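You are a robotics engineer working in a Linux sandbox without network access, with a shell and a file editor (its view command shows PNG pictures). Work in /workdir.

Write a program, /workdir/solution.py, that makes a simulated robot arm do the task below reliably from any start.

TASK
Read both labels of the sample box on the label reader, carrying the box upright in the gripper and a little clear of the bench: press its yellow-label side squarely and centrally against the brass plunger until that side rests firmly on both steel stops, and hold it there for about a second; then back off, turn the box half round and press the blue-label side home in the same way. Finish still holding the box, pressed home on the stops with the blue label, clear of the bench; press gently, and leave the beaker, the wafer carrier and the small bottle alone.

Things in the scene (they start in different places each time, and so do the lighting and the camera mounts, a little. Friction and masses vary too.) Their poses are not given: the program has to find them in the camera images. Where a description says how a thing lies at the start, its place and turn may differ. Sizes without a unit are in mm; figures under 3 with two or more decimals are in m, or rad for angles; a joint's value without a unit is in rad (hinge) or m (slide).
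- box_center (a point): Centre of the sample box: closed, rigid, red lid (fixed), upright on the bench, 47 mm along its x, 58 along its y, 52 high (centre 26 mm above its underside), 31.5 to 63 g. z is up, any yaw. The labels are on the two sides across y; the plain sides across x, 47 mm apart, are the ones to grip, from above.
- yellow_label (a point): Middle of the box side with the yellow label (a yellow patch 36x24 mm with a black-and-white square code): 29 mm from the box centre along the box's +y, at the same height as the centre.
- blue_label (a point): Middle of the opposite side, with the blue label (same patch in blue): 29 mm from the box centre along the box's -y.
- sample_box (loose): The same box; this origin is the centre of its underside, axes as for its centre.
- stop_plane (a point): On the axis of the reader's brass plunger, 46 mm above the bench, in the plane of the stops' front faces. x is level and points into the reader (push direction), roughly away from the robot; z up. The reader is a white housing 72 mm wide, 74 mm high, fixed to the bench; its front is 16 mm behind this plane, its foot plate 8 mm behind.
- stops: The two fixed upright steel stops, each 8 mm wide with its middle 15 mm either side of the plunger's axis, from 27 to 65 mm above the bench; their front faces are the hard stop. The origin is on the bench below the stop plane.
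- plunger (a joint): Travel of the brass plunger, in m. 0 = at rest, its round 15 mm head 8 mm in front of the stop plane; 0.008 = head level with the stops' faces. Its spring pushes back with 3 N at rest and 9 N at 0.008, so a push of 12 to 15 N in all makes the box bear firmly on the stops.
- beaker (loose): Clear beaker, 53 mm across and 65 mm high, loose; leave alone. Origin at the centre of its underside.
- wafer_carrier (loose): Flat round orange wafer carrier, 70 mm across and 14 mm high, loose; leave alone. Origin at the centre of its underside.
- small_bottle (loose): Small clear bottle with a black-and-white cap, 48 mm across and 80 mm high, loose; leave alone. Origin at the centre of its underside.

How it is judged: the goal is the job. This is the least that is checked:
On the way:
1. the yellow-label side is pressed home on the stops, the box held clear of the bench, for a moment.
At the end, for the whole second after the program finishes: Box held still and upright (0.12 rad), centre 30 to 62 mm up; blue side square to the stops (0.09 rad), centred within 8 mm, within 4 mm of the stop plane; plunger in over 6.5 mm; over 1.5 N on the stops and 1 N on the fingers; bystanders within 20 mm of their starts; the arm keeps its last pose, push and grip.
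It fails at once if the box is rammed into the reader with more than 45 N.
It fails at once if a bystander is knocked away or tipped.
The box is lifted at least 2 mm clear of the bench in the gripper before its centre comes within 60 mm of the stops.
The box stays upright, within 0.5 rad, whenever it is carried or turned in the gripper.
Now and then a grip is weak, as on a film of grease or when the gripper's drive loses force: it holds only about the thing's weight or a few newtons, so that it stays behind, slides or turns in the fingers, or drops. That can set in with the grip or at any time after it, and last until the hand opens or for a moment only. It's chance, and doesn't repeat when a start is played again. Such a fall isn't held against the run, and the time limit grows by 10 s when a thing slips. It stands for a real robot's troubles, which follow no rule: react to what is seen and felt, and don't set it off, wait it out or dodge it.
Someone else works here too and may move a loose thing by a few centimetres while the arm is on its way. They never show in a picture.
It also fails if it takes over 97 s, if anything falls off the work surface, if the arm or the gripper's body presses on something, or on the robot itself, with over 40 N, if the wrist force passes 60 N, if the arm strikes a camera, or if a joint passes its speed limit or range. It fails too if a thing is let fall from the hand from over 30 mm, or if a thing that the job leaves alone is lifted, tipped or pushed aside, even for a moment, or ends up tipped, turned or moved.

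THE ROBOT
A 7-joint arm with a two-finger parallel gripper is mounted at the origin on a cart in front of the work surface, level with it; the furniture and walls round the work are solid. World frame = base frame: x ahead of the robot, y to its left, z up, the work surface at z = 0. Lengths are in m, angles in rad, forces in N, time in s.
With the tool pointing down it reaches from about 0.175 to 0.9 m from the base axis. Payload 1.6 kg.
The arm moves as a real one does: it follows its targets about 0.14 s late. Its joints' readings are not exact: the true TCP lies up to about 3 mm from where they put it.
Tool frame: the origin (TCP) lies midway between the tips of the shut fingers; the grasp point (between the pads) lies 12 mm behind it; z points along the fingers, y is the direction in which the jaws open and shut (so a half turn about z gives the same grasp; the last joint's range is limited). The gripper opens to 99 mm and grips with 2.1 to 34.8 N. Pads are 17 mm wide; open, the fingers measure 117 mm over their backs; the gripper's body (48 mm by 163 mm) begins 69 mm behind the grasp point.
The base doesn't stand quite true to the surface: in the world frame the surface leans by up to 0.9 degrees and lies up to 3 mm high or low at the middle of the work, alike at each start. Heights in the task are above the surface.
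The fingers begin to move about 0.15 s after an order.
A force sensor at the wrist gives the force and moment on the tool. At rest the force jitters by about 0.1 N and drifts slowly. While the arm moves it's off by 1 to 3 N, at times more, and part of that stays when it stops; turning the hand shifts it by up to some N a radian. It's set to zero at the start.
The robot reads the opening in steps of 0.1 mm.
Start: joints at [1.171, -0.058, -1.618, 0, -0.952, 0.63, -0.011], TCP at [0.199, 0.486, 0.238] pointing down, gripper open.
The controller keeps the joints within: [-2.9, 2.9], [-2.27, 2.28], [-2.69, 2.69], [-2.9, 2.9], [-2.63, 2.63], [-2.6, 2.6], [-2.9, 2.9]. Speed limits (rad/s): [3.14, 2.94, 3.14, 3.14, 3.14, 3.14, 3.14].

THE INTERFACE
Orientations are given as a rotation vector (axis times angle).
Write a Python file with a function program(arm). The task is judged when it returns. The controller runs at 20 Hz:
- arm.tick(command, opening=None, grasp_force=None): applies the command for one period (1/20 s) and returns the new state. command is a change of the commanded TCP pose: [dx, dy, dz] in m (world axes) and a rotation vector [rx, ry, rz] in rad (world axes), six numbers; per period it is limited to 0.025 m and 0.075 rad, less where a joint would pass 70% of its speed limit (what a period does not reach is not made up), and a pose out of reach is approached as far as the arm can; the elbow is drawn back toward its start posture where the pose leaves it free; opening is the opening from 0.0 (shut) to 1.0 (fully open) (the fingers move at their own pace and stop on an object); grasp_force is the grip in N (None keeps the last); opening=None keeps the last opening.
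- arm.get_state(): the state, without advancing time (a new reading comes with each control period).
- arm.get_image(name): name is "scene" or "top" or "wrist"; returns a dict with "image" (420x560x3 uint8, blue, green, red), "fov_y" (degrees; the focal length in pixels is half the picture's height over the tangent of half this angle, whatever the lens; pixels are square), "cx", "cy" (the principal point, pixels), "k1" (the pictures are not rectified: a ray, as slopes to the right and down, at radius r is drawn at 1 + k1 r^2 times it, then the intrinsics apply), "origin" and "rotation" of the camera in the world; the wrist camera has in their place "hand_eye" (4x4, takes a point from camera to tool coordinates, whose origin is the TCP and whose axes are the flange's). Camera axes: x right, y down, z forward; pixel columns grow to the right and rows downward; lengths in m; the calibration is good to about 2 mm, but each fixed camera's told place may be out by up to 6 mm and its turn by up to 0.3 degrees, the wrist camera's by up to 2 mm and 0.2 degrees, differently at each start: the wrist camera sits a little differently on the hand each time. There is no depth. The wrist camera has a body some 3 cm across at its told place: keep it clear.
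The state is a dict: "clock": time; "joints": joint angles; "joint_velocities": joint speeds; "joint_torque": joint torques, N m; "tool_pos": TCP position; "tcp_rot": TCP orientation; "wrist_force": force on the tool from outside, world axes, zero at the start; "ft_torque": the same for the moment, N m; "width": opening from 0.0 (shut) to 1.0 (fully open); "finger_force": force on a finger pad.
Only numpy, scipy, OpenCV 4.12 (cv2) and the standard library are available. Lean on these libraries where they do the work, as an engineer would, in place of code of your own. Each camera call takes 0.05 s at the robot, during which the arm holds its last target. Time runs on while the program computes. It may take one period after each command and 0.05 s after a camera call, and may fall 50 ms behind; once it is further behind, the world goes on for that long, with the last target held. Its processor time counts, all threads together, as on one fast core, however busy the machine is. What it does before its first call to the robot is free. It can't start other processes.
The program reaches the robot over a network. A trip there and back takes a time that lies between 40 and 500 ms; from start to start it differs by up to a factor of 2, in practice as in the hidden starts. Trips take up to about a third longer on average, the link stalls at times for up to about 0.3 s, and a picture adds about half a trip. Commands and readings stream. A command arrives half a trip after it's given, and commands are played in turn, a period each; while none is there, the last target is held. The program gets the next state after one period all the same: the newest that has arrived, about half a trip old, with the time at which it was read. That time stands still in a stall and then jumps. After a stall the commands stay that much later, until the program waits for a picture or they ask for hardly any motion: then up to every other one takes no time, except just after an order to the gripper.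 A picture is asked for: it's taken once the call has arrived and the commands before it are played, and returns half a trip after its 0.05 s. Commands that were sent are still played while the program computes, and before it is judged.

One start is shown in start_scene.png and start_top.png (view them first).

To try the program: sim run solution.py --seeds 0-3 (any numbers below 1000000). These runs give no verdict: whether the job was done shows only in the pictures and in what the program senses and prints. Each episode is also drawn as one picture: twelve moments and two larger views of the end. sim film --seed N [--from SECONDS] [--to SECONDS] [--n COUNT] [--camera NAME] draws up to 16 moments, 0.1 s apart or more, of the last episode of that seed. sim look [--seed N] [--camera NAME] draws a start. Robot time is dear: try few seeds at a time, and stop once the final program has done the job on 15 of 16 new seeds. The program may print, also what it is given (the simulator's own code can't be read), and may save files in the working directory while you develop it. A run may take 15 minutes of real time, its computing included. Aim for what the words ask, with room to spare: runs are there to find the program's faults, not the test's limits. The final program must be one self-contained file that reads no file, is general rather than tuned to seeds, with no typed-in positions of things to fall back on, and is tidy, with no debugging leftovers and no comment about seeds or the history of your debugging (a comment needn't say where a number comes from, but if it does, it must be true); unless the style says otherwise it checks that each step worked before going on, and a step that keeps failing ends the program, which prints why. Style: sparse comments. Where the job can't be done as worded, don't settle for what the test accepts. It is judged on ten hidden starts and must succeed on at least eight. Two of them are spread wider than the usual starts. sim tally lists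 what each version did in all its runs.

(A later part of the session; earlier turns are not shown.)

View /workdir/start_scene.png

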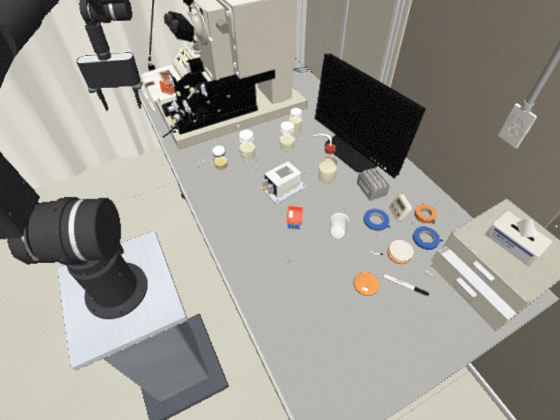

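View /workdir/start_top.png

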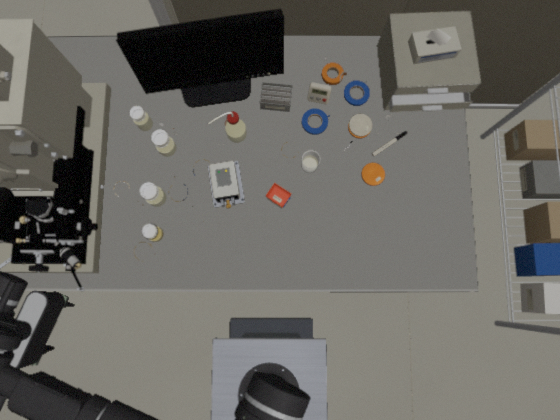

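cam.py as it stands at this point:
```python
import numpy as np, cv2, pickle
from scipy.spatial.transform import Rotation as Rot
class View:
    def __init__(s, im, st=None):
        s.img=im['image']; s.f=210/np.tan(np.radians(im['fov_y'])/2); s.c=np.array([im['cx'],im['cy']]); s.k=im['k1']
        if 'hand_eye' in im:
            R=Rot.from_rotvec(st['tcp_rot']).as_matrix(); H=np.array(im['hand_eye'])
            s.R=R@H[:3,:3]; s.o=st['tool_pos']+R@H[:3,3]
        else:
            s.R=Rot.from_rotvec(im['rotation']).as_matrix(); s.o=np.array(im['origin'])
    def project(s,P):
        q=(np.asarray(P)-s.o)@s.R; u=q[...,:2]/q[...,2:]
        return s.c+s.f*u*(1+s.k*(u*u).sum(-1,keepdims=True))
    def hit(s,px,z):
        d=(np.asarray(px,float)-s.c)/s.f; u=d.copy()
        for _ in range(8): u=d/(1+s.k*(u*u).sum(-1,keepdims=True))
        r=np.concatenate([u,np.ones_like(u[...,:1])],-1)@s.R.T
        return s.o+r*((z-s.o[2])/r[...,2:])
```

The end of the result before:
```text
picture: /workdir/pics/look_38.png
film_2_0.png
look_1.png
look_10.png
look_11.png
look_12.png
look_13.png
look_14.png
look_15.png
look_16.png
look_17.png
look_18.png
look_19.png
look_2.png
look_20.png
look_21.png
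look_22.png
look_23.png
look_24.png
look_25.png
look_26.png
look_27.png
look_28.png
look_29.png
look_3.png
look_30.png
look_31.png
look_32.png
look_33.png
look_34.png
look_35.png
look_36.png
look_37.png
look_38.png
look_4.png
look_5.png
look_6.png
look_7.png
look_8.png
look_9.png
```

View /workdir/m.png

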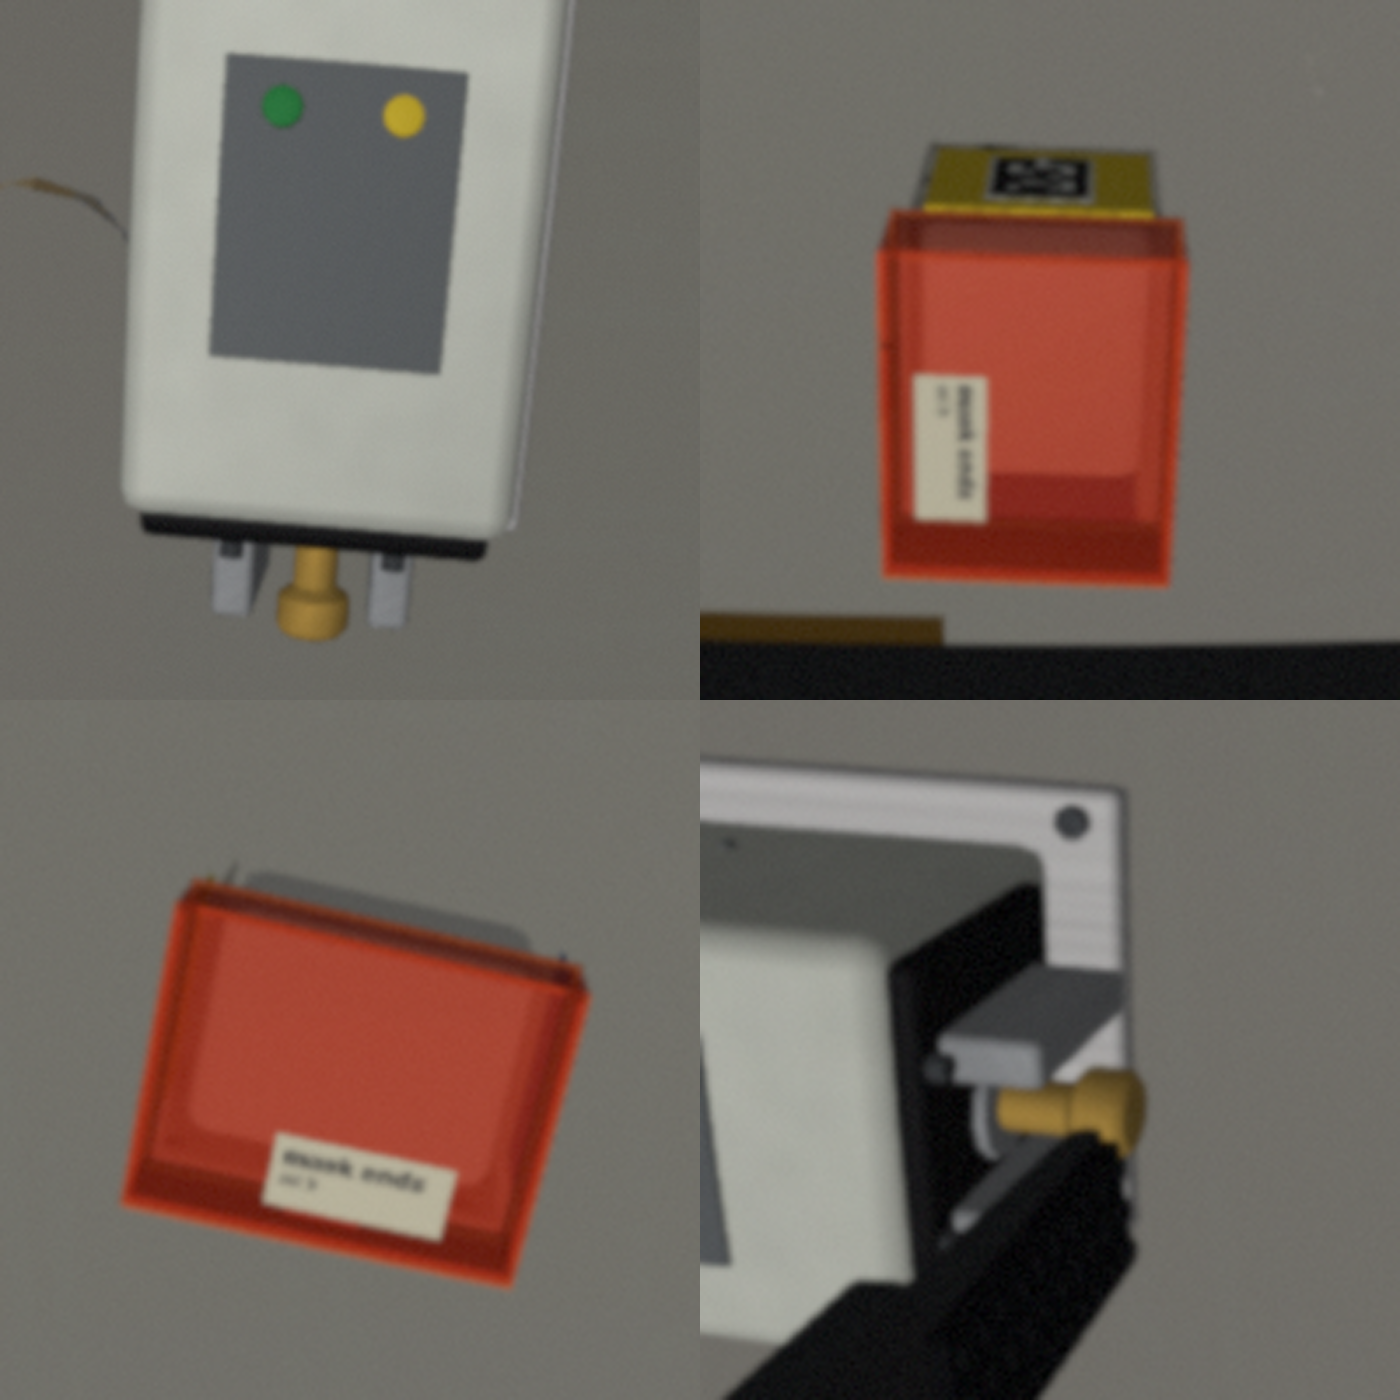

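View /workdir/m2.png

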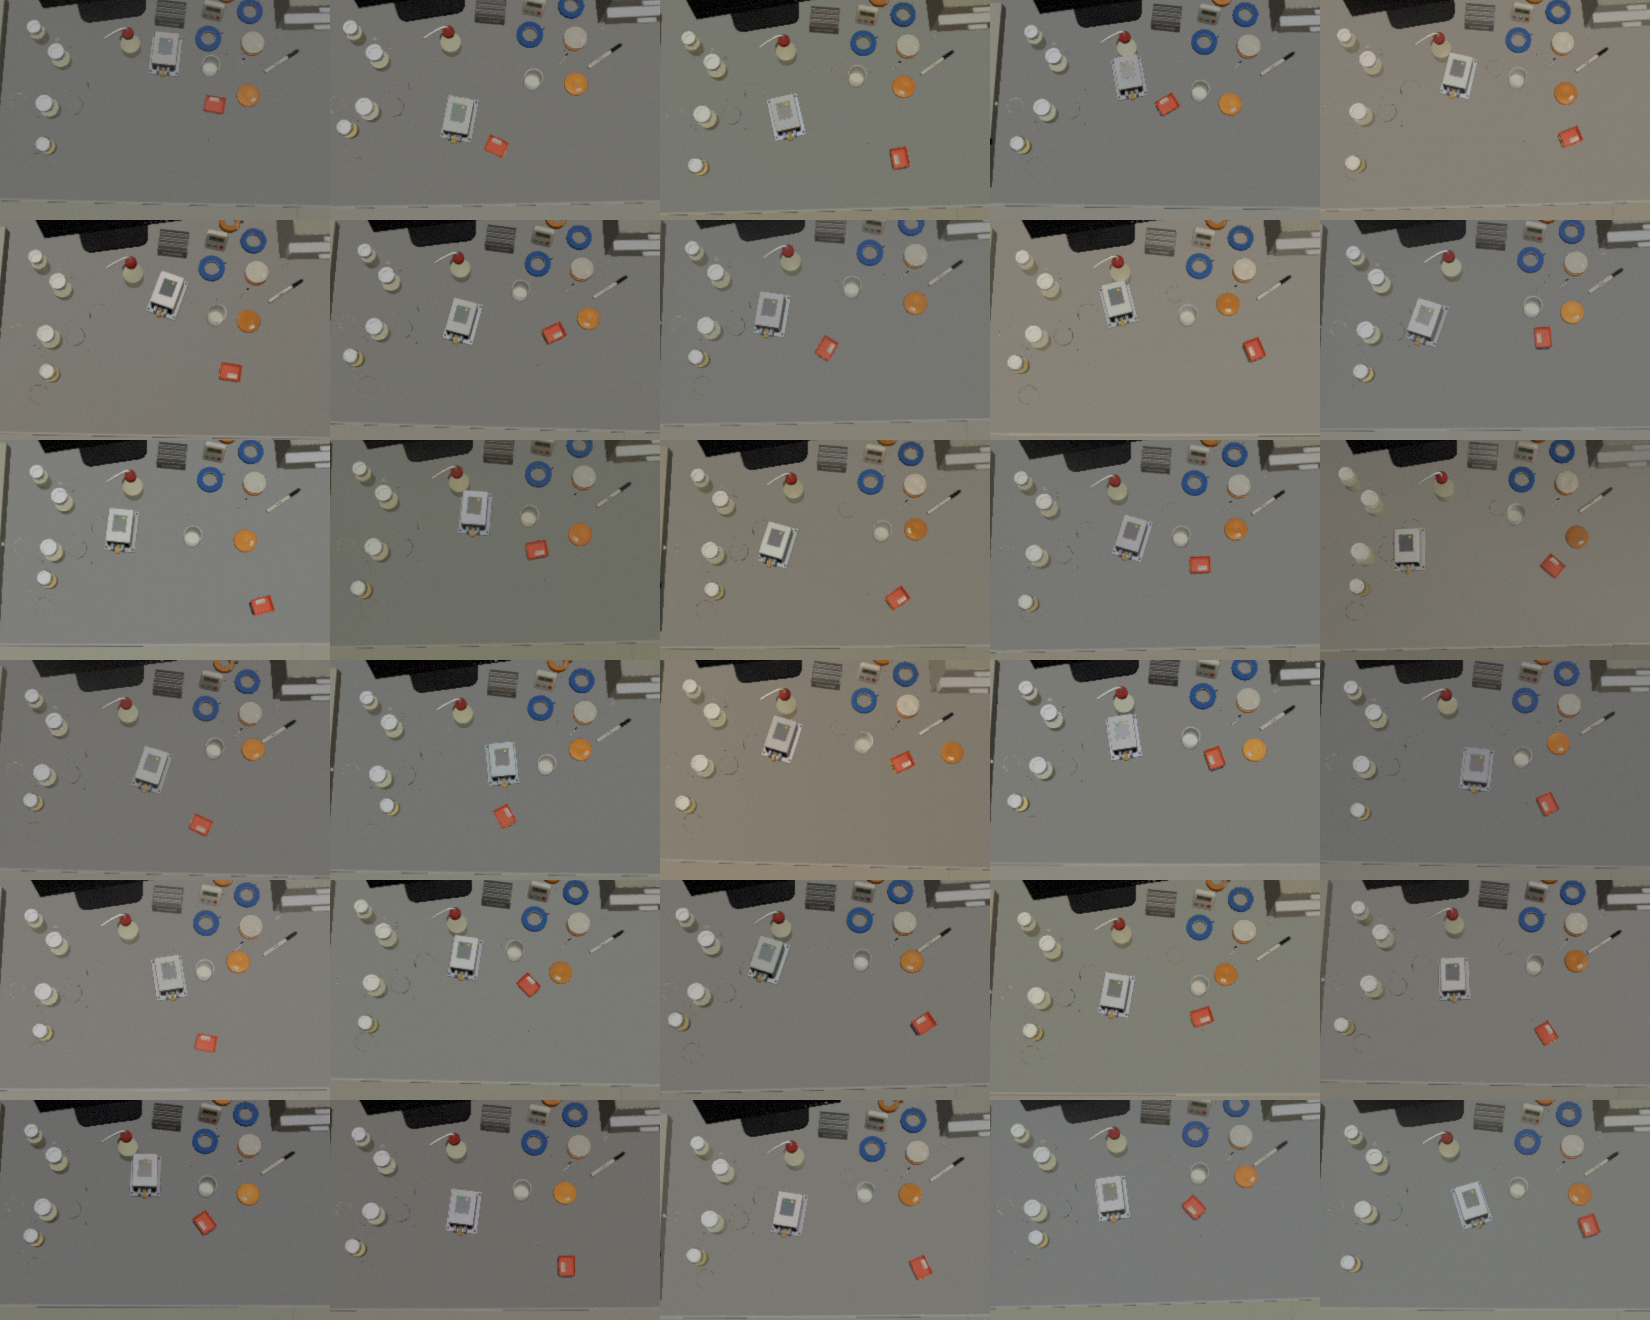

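```bash
cd /workdir; cat > meas.py <<'E'
from cam import *
from scipy.optimize import least_squares
l,p=pickle.load(open('d/p1.pkl','rb'))
V=[View(i,s) for i,s in p]
def blob(v,lo,hi):
    h=cv2.cvtColor(cv2.GaussianBlur(v.img,(0,0),.8),cv2.COLOR_BGR2HSV); m=cv2.inRange(h,lo,hi)
    n,lab,st,c=cv2.connectedComponentsWithStats(m)
    return [(st[i,4],c[i].round(2),h[int(c[i][1]),int(c[i][0])]) for i in range(1,n) if st[i,4]>30]
for i in (0,1,2): print(i,blob(V[i],(50,90,50),(90,255,255)),blob(V[i],(12,110,70),(35,255,255)))
def corner(v,q):
    g=cv2.cvtColor(v.img,cv2.COLOR_BGR2GRAY)
    return cv2.cornerSubPix(g,np.float32(q).reshape(-1,1,2),(5,5),(-1,-1),(3,40,.001)).reshape(-1,2)
a=corner(V[0],[[239,41],[303,45],[296,125],[235,121]]); b=corner(V[1],[[224,20],[314,27],[303,138],[218,132]])
for x,y in zip(a,b):
    r=least_squares(lambda P:np.r_[V[0].project(P)-x,V[1].project(P)-y],[.6,.1,.07]); print(r.x.round(4),r.fun.round(2))
# rectified pictures
P=V[1].hit(b,.074); c=P.mean(0); d=(P[0]+P[1]-P[2]-P[3]); yaw=np.arctan2(d[1],d[0]); print(c,yaw)
R=Rot.from_euler('z',yaw).as_matrix(); print(((P-c)@R*1000).round(1))
ims=[]
for i,z in ((1,.074),(0,.074),(1,.065),(1,.046)):
    X,Y=np.meshgrid(np.arange(50,-100,-1/6),np.arange(45,-45,-1/6),indexing='ij')
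    G=np.stack([X/1e3,Y/1e3,X*0+z-.074],-1)@R.T+c
    u=V[i].project(G).astype(np.float32); im=cv2.remap(V[i].img,u[...,0],u[...,1],cv2.INTER_CUBIC)
    im[::60,::4]=(0,0,255); im[::4,30::60]=(0,0,255); ims.append(im)
cv2.imwrite('m.png',np.hstack(ims))
E
python3 meas.py
```

View /workdir/m.png

```text
0 [(np.int32(90), array([253.98,  53.94]), array([ 67, 160, 118], dtype=uint8))] [(np.int32(103), array([285.92,  56.63]), array([ 25, 192, 185], dtype=uint8)), (np.int32(394), array([261.07, 187.95]), array([ 20, 158, 131], dtype=uint8)), (np.int32(276), array([510.11, 308.82]), array([24, 54, 47], dtype=uint8)), (np.int32(791), array([ 23.73, 314.82]), array([ 24, 115, 124], dtype=uint8))]
1 [(np.int32(180), array([244.49,  38.94]), array([ 68, 160, 116], dtype=uint8))] [(np.int32(200), array([289.67,  42.61]), array([ 25, 191, 182], dtype=uint8)), (np.int32(669), array([255.88, 221.43]), array([ 21, 159, 117], dtype=uint8)), (np.int32(105), array([542.89, 350.9 ]), array([ 25, 213,  78], dtype=uint8))]
2 [] [(np.int32(948), array([253.09,  25.2 ]), array([ 20, 157, 128], dtype=uint8))]
[0.6882 0.1431 0.0646] [ 0.04 -0.03 -0.03  0.02]
[0.6836 0.1026 0.0729] [ 0.68  0.33 -0.49 -0.24]
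[0.6353 0.1075 0.0889] [ 0.13 -0.07 -0.09  0.05]
[0.6371 0.1468 0.0704] [ 0.35  0.6  -0.25 -0.44]
[0.66025145 0.12430652 0.074     ] -0.08441701485016265
[[ 24.8  19.8   0. ]
 [ 24.8 -19.8   0. ]
 [-24.8 -19.8   0. ]
 [-24.8  19.8   0. ]]
```

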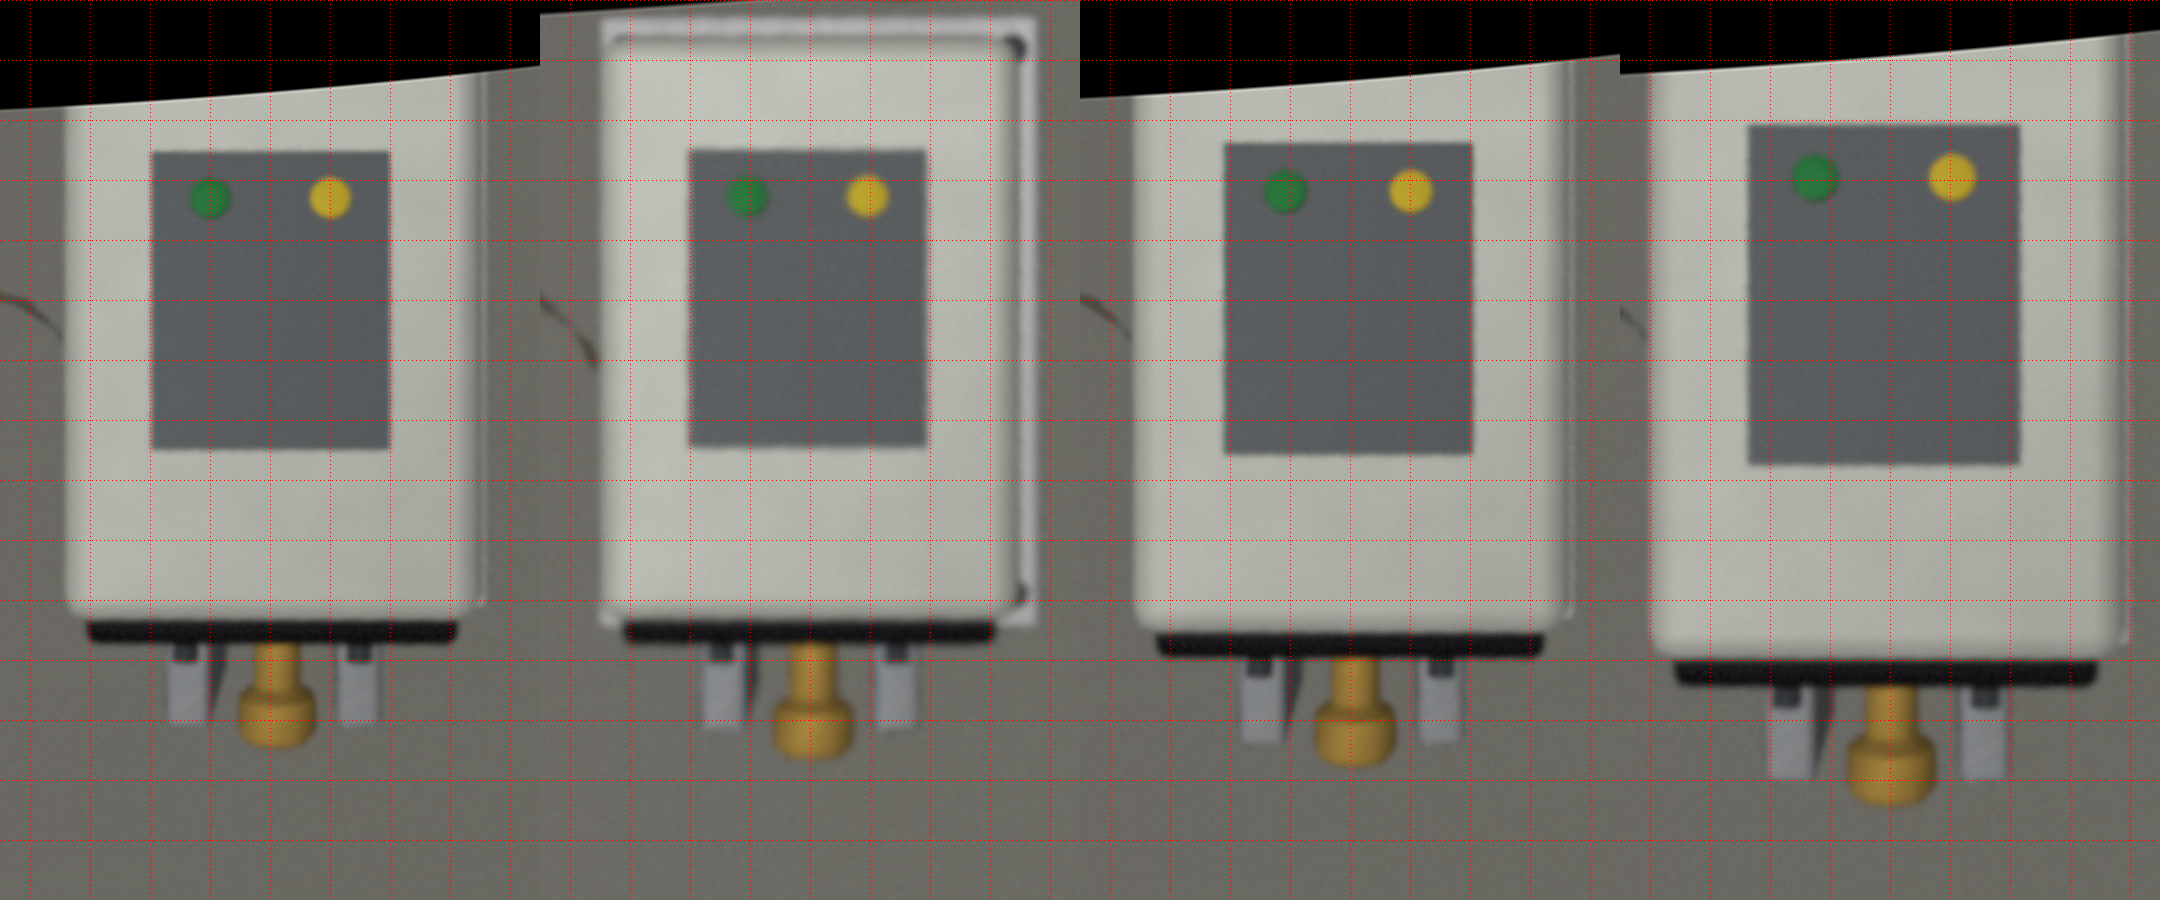

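```bash
cd /workdir; cat > part1.py <<'E'
"""Press the sample box's yellow label, then its blue label, home on the label reader.

A pose is (x, y, z, yaw, pitch). The hand's heading is the side its camera is on, and the
hand frame has its origin at the TCP, x along the heading and z up. The box frame has its
origin at the box centre and x towards a label; the reader frame lies on the bench below
the stop plane, x pointing into the reader.
"""
import itertools

import cv2
import numpy as np
from scipy.ndimage import distance_transform_edt, map_coordinates
from scipy.optimize import least_squares
from scipy.spatial.transform import Rotation

BOX_HALF = np.array([0.029, 0.0235, 0.026])
LID_DEPTH = 0.012
LID = np.array(list(itertools.product((-BOX_HALF[0], BOX_HALF[0]), (-BOX_HALF[1], BOX_HALF[1]),
                                      (BOX_HALF[2] - LID_DEPTH, BOX_HALF[2]))))
PLUNGER_HEIGHT = 0.046
PLUNGER_TRAVEL = 0.008

# Reader markings: green lamp, yellow lamp, middle of the visible brass; then edges that
# are dark on their left: the grey panel and the top of the black front plate.
READER_SPOTS = np.array([[0.091, 0.010, 0.075], [0.091, -0.010, 0.075], [0.001, 0.0, 0.046]])
READER_EDGES = np.array([
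    [[0.049, -0.020, 0.0745], [0.099, -0.020, 0.0745]],
    [[0.099, -0.020, 0.0745], [0.099, 0.020, 0.0745]],
    [[0.099, 0.020, 0.0745], [0.049, 0.020, 0.0745]],
    [[0.049, 0.020, 0.0745], [0.049, -0.020, 0.0745]],
    [[0.016, 0.031, 0.070], [0.016, 0.020, 0.070]],
    [[0.016, -0.020, 0.070], [0.016, -0.031, 0.070]],
    [[0.020, -0.030, 0.070], [0.020, 0.030, 0.070]]])

COLOURS = {"green": ((45, 70, 40), (90, 255, 255)), "brass": ((13, 85, 60), (33, 255, 255)),
           "yellow": ((18, 120, 30), (38, 255, 255)), "blue": ((98, 100, 20), (128, 255, 255))}
OPPOSITE = {"yellow": "blue", "blue": "yellow"}
TOOL_IN_HAND = Rotation.from_euler("y", np.pi)
WRIST_ROWS = 370  # the gripper's body fills the rows below


class Failure(Exception):
    """The job cannot go on."""


class Setback(Exception):
    """A step went wrong and can be tried again with a new grip."""


def wrap(angle):
    return (angle + np.pi) % (2 * np.pi) - np.pi


def direction(yaw):
    return np.array([np.cos(yaw), np.sin(yaw), 0.0])


def azimuth(point):
    return np.arctan2(point[1], point[0])


def place(pose, points):
    return np.asarray(points) @ Rotation.from_euler("ZY", pose[3:5]).as_matrix().T + pose[:3]


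def grid(*axes):
    return np.array(list(itertools.product(*axes)))


class View:
    """A calibrated picture; a wrist picture is in the hand frame unless a state is given."""

    def __init__(self, shot, state=None):
        self.image = shot["image"]
        self.rows = self.image.shape[0]
        self.focal = self.rows / 2 / np.tan(np.radians(shot["fov_y"]) / 2)
        self.centre = np.array([shot["cx"], shot["cy"]])
        self.k1 = shot["k1"]
        if "hand_eye" in shot:
            mount = np.asarray(shot["hand_eye"])
            tool = TOOL_IN_HAND if state is None else Rotation.from_rotvec(state["tcp_rot"])
            self.axes = tool.as_matrix() @ mount[:3, :3]
            self.origin = tool.as_matrix() @ mount[:3, 3] + (0 if state is None else state["tool_pos"])
            self.rows = WRIST_ROWS
        else:
            self.axes = Rotation.from_rotvec(shot["rotation"]).as_matrix()
            self.origin = np.asarray(shot["origin"])

    def project(self, points):
        local = (points - self.origin) @ self.axes
        slope = local[..., :2] / local[..., 2:]
        return self.centre + self.focal * slope * (1 + self.k1 * (slope ** 2).sum(-1, keepdims=True))

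    def on_plane(self, pixels, z):
        slope = drawn = (np.asarray(pixels, float) - self.centre) / self.focal
        for _ in range(6):
            slope = drawn / (1 + self.k1 * (slope ** 2).sum(-1, keepdims=True))
        ray = np.concatenate([slope, np.ones_like(slope[..., :1])], -1) @ self.axes.T
        return self.origin + ray * (z - self.origin[2]) / ray[..., 2:]

    def sample(self, channel, pixels):
        """Values of a channel at the pixels, NaN outside the usable picture."""
        return map_coordinates(channel[:self.rows], [pixels[..., 1], pixels[..., 0]],
                               order=1, cval=np.nan, output=float)

    def grey(self):
        return self.image.mean(2)

    def redness(self):
        blue, green, red = cv2.split(cv2.GaussianBlur(self.image.astype(np.float32), (0, 0), 0.7))
        return np.clip(np.minimum(red - green, red - 2 * green + blue), 0, 60)

    def mask(self, colour):
        hsv = cv2.cvtColor(cv2.GaussianBlur(self.image, (0, 0), 0.7), cv2.COLOR_BGR2HSV)
        return cv2.inRange(hsv, *COLOURS[colour])

    def blobs(self, colour, least, most):
        _, _, stats, centres = cv2.connectedComponentsWithStats(self.mask(colour)[:self.rows])
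        area = stats[:, cv2.CC_STAT_AREA]
        return centres[(area >= least) & (area <= most)]


def fit_edges(view, channel, edges_at, pose, free, extra=lambda pose: []):
    """Refine a pose so that model edges lie on steps of the channel that rise to their right.

    Returns the pose and the share of the visible edge points that agree with it.
    """
    pose, share = np.array(pose, float), 0.0
    along = np.linspace(0.1, 0.9, 14)[:, None, None]

    def moved(values):
        new = pose.copy()
        new[free] = values
        return new

    for reach in (14, 6, 3):
        edges = edges_at(pose)
        points = (edges[:, 0] * (1 - along) + edges[:, 1] * along).reshape(-1, 3)
        ends = view.project(place(pose, edges))
        normal = np.tile((ends[:, 1] - ends[:, 0])[:, ::-1] * [-1, 1], (len(along), 1))
        normal /= np.linalg.norm(normal, axis=1, keepdims=True)
        pixels = view.project(place(pose, points))
        steps = np.arange(-reach, reach + 0.1, 0.5)
        probes = pixels[:, None] + steps[:, None] * normal[:, None]
        rise = view.sample(channel, probes + normal[:, None]) - view.sample(channel, probes - normal[:, None])
        visible = np.isfinite(rise).all(1)
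        rise = np.nan_to_num(rise)
        found = visible & (rise.max(1) > 8)
        if found.sum() < 15:
            return pose, 0.0
        rise, points, normal = rise[found], points[found], normal[found]
        weight = np.clip(rise - 0.5 * rise.max(1, keepdims=True), 0, None)
        weight *= abs(steps - steps[rise.argmax(1), None]) <= 2
        seen = pixels[found] + normal * (weight @ steps / weight.sum(1))[:, None]

        def misfit(values):
            trial = moved(values)
            return np.r_[((view.project(place(trial, points)) - seen) * normal).sum(1), extra(trial)]

        fit = least_squares(misfit, pose[free], loss="soft_l1", f_scale=0.5, x_scale="jac", max_nfev=12)
        pose = moved(fit.x)
        share = (abs(fit.fun[:len(points)]) < 1.5).sum() / visible.sum()
    return pose, share


def red_patches(view, z):
    """Red patches as (centre, yaw, length, width) on the level plane z, most lid-like first."""
    mask = (view.redness()[:view.rows] > 25).astype(np.uint8)
    patches = []
    for contour in cv2.findContours(mask, cv2.RETR_EXTERNAL, cv2.CHAIN_APPROX_NONE)[0]:
        if len(contour) > 30:
            outline = view.on_plane(contour[:, 0], z)[:, :2].astype(np.float32)
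            centre, (a, b), angle = cv2.minAreaRect(outline * 1000)
            yaw = np.radians(angle) + (np.pi / 2 if b > a else 0)
            patches.append((np.array(centre) / 1000, yaw, max(a, b) / 1000, min(a, b) / 1000))
    return sorted(patches, key=lambda patch: np.hypot(*(patch[2:] - 2 * BOX_HALF[:2])))


def fit_lid(view, pose, free):
    def outline(pose):
        hull = cv2.convexHull(view.project(place(pose, LID)).astype(np.float32), returnPoints=False)[:, 0]
        edges = np.stack([LID[hull], LID[np.roll(hull, -1)]], 1)
        return edges[np.linalg.norm(edges[:, 1] - edges[:, 0], axis=1) > 2 * LID_DEPTH]

    return fit_edges(view, view.redness(), outline, pose, free)


def spot_box(view, bench=0.0):
    """Rough pose of the box on the bench, or None."""
    for centre, yaw, length, width in red_patches(view, bench + 2 * BOX_HALF[2]):
        if 0.045 < length < 0.078 and 0.036 < width < 0.064:
            return np.r_[centre, bench + BOX_HALF[2], yaw, 0.0]
    return None


def locate_box(view, bench):
    """Pose of the box standing upright in a wrist picture, or None."""
    rough = spot_box(view, bench)
    if rough is None:
        return None
    pose, share = fit_lid(view, rough, [0, 1, 2, 3])
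    return pose if share > 0.7 and abs(pose[2] - rough[2]) < 0.014 else None


def read_label(view, pose):
    """Colour of the label on the box's +x side, or None if it doesn't show."""
    patch = grid([BOX_HALF[0]], np.r_[-0.016:-0.0105:0.001, 0.011:0.0165:0.001], np.linspace(-0.009, 0.009, 7))
    pixels = view.project(place(pose, patch))
    share = {colour: (view.sample(view.mask(colour), pixels) > 127).mean() for colour in OPPOSITE}
    best = max(share, key=share.get)
    return best if share[best] > 0.25 + 2 * share[OPPOSITE[best]] else None


def spot_reader(view):
    """Rough reader poses in the top picture, best first: brass, then a black plate, then white."""
    grey = view.grey()
    white = np.r_[grid(np.linspace(0.030, 0.108, 8), (-0.027, 0.027), [0.074]),
                  grid((0.030, 0.040, 0.108), (-0.014, 0, 0.014), [0.074])]
    black = grid([0.016], (-0.027, -0.024, 0.024, 0.027), (0.03, 0.045, 0.06))
    beside = grid(np.linspace(0.02, 0.11, 6), (-0.062, 0.062), [0.04])
    model = np.r_[white, black, beside]
    yaws = np.arange(-1.0, 1.01, 0.04)
    turned = np.array([place([0, 0, 0, yaw, 0], model) for yaw in yaws])
    shifts = grid((-0.004, 0, 0.004), (-0.003, 0, 0.003), [0])
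    ranked = []
    for brass in view.on_plane(view.blobs("brass", 4, 90), PLUNGER_HEIGHT):
        origins = shifts + [brass[0], brass[1], 0]
        values = view.sample(grey, view.project(origins[:, None, None] + turned))
        light, dark, around = np.split(values, [len(white), len(white) + len(black)], -1)
        light = light.mean(-1) - light.std(-1)
        score = np.nan_to_num(2 * light - dark.mean(-1) - around.mean(-1) - 2 * around.std(-1), nan=-np.inf)
        i, j = np.unravel_index(score.argmax(), score.shape)
        ranked.append((score[i, j], np.r_[origins[i], yaws[j], 0.0]))
    return [pose for _, pose in sorted(ranked, key=lambda item: -item[0])]


def locate_reader(view, rough):
    """Pose of the reader in a wrist picture, or None."""
    expected = view.project(place(rough, READER_SPOTS))
    found = [view.blobs("green", 25, 500), view.blobs("brass", 25, 350), view.blobs("brass", 200, 1500)]
    triples = [np.array(triple) for triple in itertools.product(*found)]
    if not triples:
        return None
    spots = min(triples, key=lambda t: np.linalg.norm(np.diff(t - expected, axis=0)) + 0.2 * np.linalg.norm(t - expected))

    def spot_misfit(pose):
        return (view.project(place(pose, READER_SPOTS)) - spots).ravel()

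    start = least_squares(lambda v: spot_misfit(np.r_[v, 0]), rough[:4], x_scale="jac").x
    pose, share = fit_edges(view, -view.grey(), lambda pose: READER_EDGES, np.r_[start, 0], [0, 1, 2, 3], spot_misfit)
    return pose if share > 0.3 and abs(spot_misfit(pose)).max() < 6 and abs(pose[2]) < 0.02 else None


class BenchMap:
    """Distance to whatever stands on the bench, the sample box excepted, from the top picture."""
    CELL = 0.004
    HEIGHT = 0.03

    def __init__(self, view, box):
        image = cv2.GaussianBlur(view.image, (0, 0), 0.8)
        odd = (cv2.absdiff(image, cv2.medianBlur(image, 91)).max(2) > 14).astype(np.uint8)
        odd = cv2.morphologyEx(odd, cv2.MORPH_OPEN, np.ones((4, 4), np.uint8))
        self.corner = np.array([0.1, -0.7])
        cells = np.stack(np.meshgrid(np.arange(220), np.arange(350), indexing="ij"), -1) * self.CELL + self.corner
        taken = view.sample(odd, view.project(np.dstack([cells, np.full(cells.shape[:2], self.HEIGHT)]))) > 0.5
        taken &= np.linalg.norm(cells - box[:2], axis=-1) > 0.052
        self.distance = distance_transform_edt(~taken) * self.CELL

    def crowding(self, points):
        index = (points[..., :2] - self.corner) / self.CELL
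        room = map_coordinates(self.distance, [index[..., 0], index[..., 1]], order=1)
        return (np.clip(0.09 - room, 0, None) / 0.03) ** 2

    def detour(self, start, end):
        """The via point of the best two-leg path, trading length against room."""
        span = np.linspace(-0.16, 0.16, 17)
        vias = (start + end) / 2 + grid(span, span, [0])
        along = np.linspace(0, 1, 25)[:, None, None]
        cost = sum(np.linalg.norm(vias - tip, axis=1) * (1 + 3 * self.crowding(tip + along * (vias - tip)).mean(0))
                   for tip in (start, end))
        return vias[(cost + 0.01 * np.linalg.norm(vias - (start + end) / 2, axis=1)).argmin()]
E
cat > t1.py <<'E'
from part1 import *
import pickle,time
np.set_printoptions(precision=4,suppress=True,linewidth=160)
l,p=pickle.load(open('d/p1.pkl','rb')); o=pickle.load(open('d/p0.pkl','rb'))
top=View(o['top']); t=time.time(); r=spot_reader(top); print(r[0],len(r),time.time()-t); print(spot_box(top))
for i in (0,1):
    t=time.time(); print('reader',locate_reader(View(*p[i]),r[0]),time.time()-t)
for i in (3,4,5,6):
    v=View(*p[i]); t=time.time(); b=locate_box(v,0); print(b,fit_lid(v,spot_box(v),[0,1,2,3]),fit_lid(v,spot_box(v),[0,1,2,3,4])[0],time.time()-t)
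    if b is not None: print(read_label(v,b),read_label(v,b+[0,0,0,np.pi,0]))
ims=[]
for i in [1,2,3,4,5,6]+list(range(9,39)):
    v=View(dict(o['top'],image=cv2.imread(f'pics/look_{i}.png'))); r=spot_reader(v)[0]; b=spot_box(v); m=BenchMap(v,b)
    im=v.image.copy()
    ii=np.argwhere(m.distance==0); q=v.project(np.c_[ii*m.CELL+m.corner,np.full(len(ii),.03)]).round().astype(int); q=q[(q[:,0]<560)&(q[:,1]<420)&(q>=0).all(1)]; im[q[:,1],q[:,0],0]=255
    cv2.polylines(im,[v.project(place(r,[[0,0,.074],[.02,.036,.074],[.118,.036,.074],[.118,-.036,.074],[.02,-.036,.074]])).round().astype(np.int32)],True,(0,255,0))
    e=place(r,[-.1,0,.026]); via=m.detour(b[:3],e)
    cv2.polylines(im,[v.project(np.array([b[:3],via,e])).round().astype(np.int32)],False,(0,255,255))
    ims.append(im[90:305,120:420])
cv2.imwrite('m.png',np.vstack([np.hstack(ims[i:i+6]) for i in range(0,36,6)]))
E
python3 t1.py
```

View /workdir/m.png

```text
[ 0.5898  0.1309  0.     -0.08    0.    ] 17 0.045861005783081055
[ 0.4478 -0.0809  0.026   2.9118  0.    ]
reader None 0.020674705505371094
reader None 0.020694971084594727
[ 0.4459 -0.083   0.0263  2.9103  0.    ] (array([ 0.4459, -0.083 ,  0.0263,  2.9103,  0.    ]), np.float64(1.0)) [ 0.4458 -0.0829  0.0263  2.9103 -0.004 ] 0.04768657684326172
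None yellow
[ 0.4458 -0.0832  0.0249  2.9106  0.    ] (array([ 0.4458, -0.0832,  0.0249,  2.9106,  0.    ]), np.float64(0.9736842105263158)) [ 0.4461 -0.0832  0.0248  2.9104  0.0097] 0.04634547233581543
None yellow
[ 0.446  -0.0834  0.0278  2.9103  0.    ] (array([ 0.446 , -0.0834,  0.0278,  2.9103,  0.    ]), np.float64(0.9821428571428571)) [ 0.4448 -0.0831  0.027   2.9115 -0.0622] 0.04590916633605957
None yellow
[ 0.4467 -0.082   0.0293  2.9121  0.    ] (array([ 0.4467, -0.082 ,  0.0293,  2.9121,  0.    ]), np.float64(1.0)) [ 0.4468 -0.082   0.0293  2.9111  0.0056] 0.045454978942871094
None None
```

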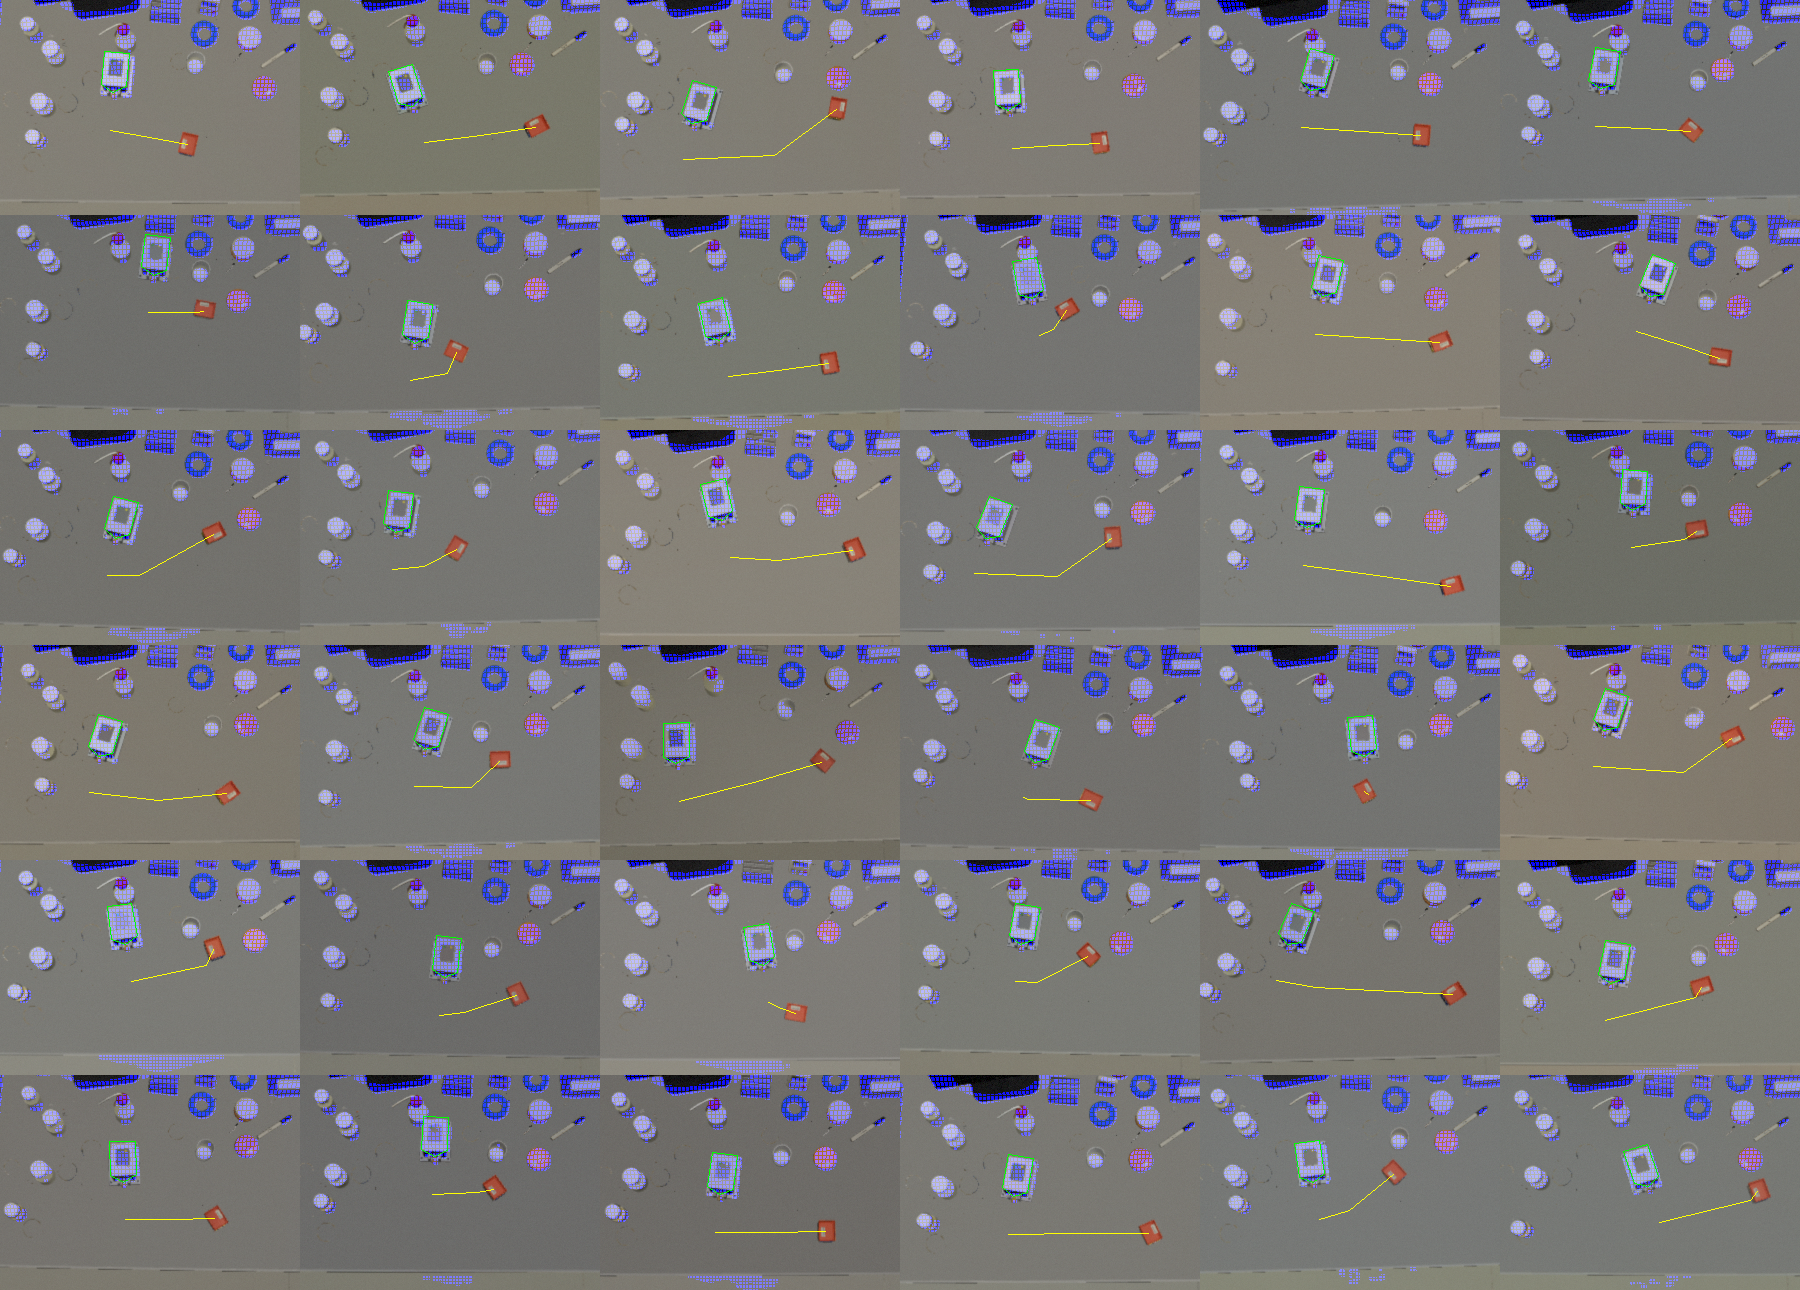

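```bash
cd /workdir; sed -i 's/fit_edges(view, -view.grey()/fit_edges(view, view.grey()/; s/return np.clip(np.minimum(red - green, red - 2 \* green + blue), 0, 60)/return np.clip(np.minimum(red - green, red - 2 * green + blue), 0, None)/' part1.py
cat > t2.py <<'E'
import part1
from part1 import *
import pickle,time
np.set_printoptions(precision=4,suppress=True,linewidth=160)
l,p=pickle.load(open('d/p1.pkl','rb')); o=pickle.load(open('d/p0.pkl','rb'))
r=spot_reader(View(o['top']))
ims=[]
def show(v,pts,c):
    im=cv2.resize(v.image,None,fx=4,fy=4,interpolation=cv2.INTER_CUBIC)
    for q in v.project(pts): cv2.circle(im,tuple(((q+.5)*4-.5).round().astype(int)),2,(255,255,0),-1)
    x,y=(v.project(c)*4).astype(int); im=cv2.copyMakeBorder(im,450,450,300,300,0); ims.append(im[y:y+900,x:x+600])
for i in (0,1):
    v=View(*p[i]); q=locate_reader(v,r[0]); print(q)
    show(v,place(q,np.r_[READER_EDGES.reshape(-1,3),READER_SPOTS,grid([0],[-.019,-.011,.011,.019],[.065])]),place(q,[.045,0,.07]))
for i in (3,4,5,6):
    v=View(*p[i]); b=locate_box(v,0); print(b,fit_lid(v,spot_box(v),[0,1,2,3,4])[0])
    show(v,place(b,LID),b[:3])
cv2.imwrite('m.png',np.vstack([np.hstack(ims[:3]),np.hstack(ims[3:])]))
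E
python3 t2.py
```

View /workdir/m.png

```text
[ 0.5866  0.131  -0.     -0.0846  0.    ]
[ 0.5863  0.1306 -0.0001 -0.0853  0.    ]
[ 0.4453 -0.0828  0.024   2.9104  0.    ] [ 0.4453 -0.0828  0.024   2.9104 -0.0002]
[ 0.4451 -0.083   0.0233  2.9106  0.    ] [ 0.4455 -0.0831  0.0233  2.9102  0.0136]
[ 0.4458 -0.0833  0.0266  2.9101  0.    ] [ 0.4443 -0.083   0.0258  2.9116 -0.0748]
[ 0.4467 -0.0817  0.0281  2.9121  0.    ] [ 0.4469 -0.0817  0.0282  2.9109  0.0069]
```

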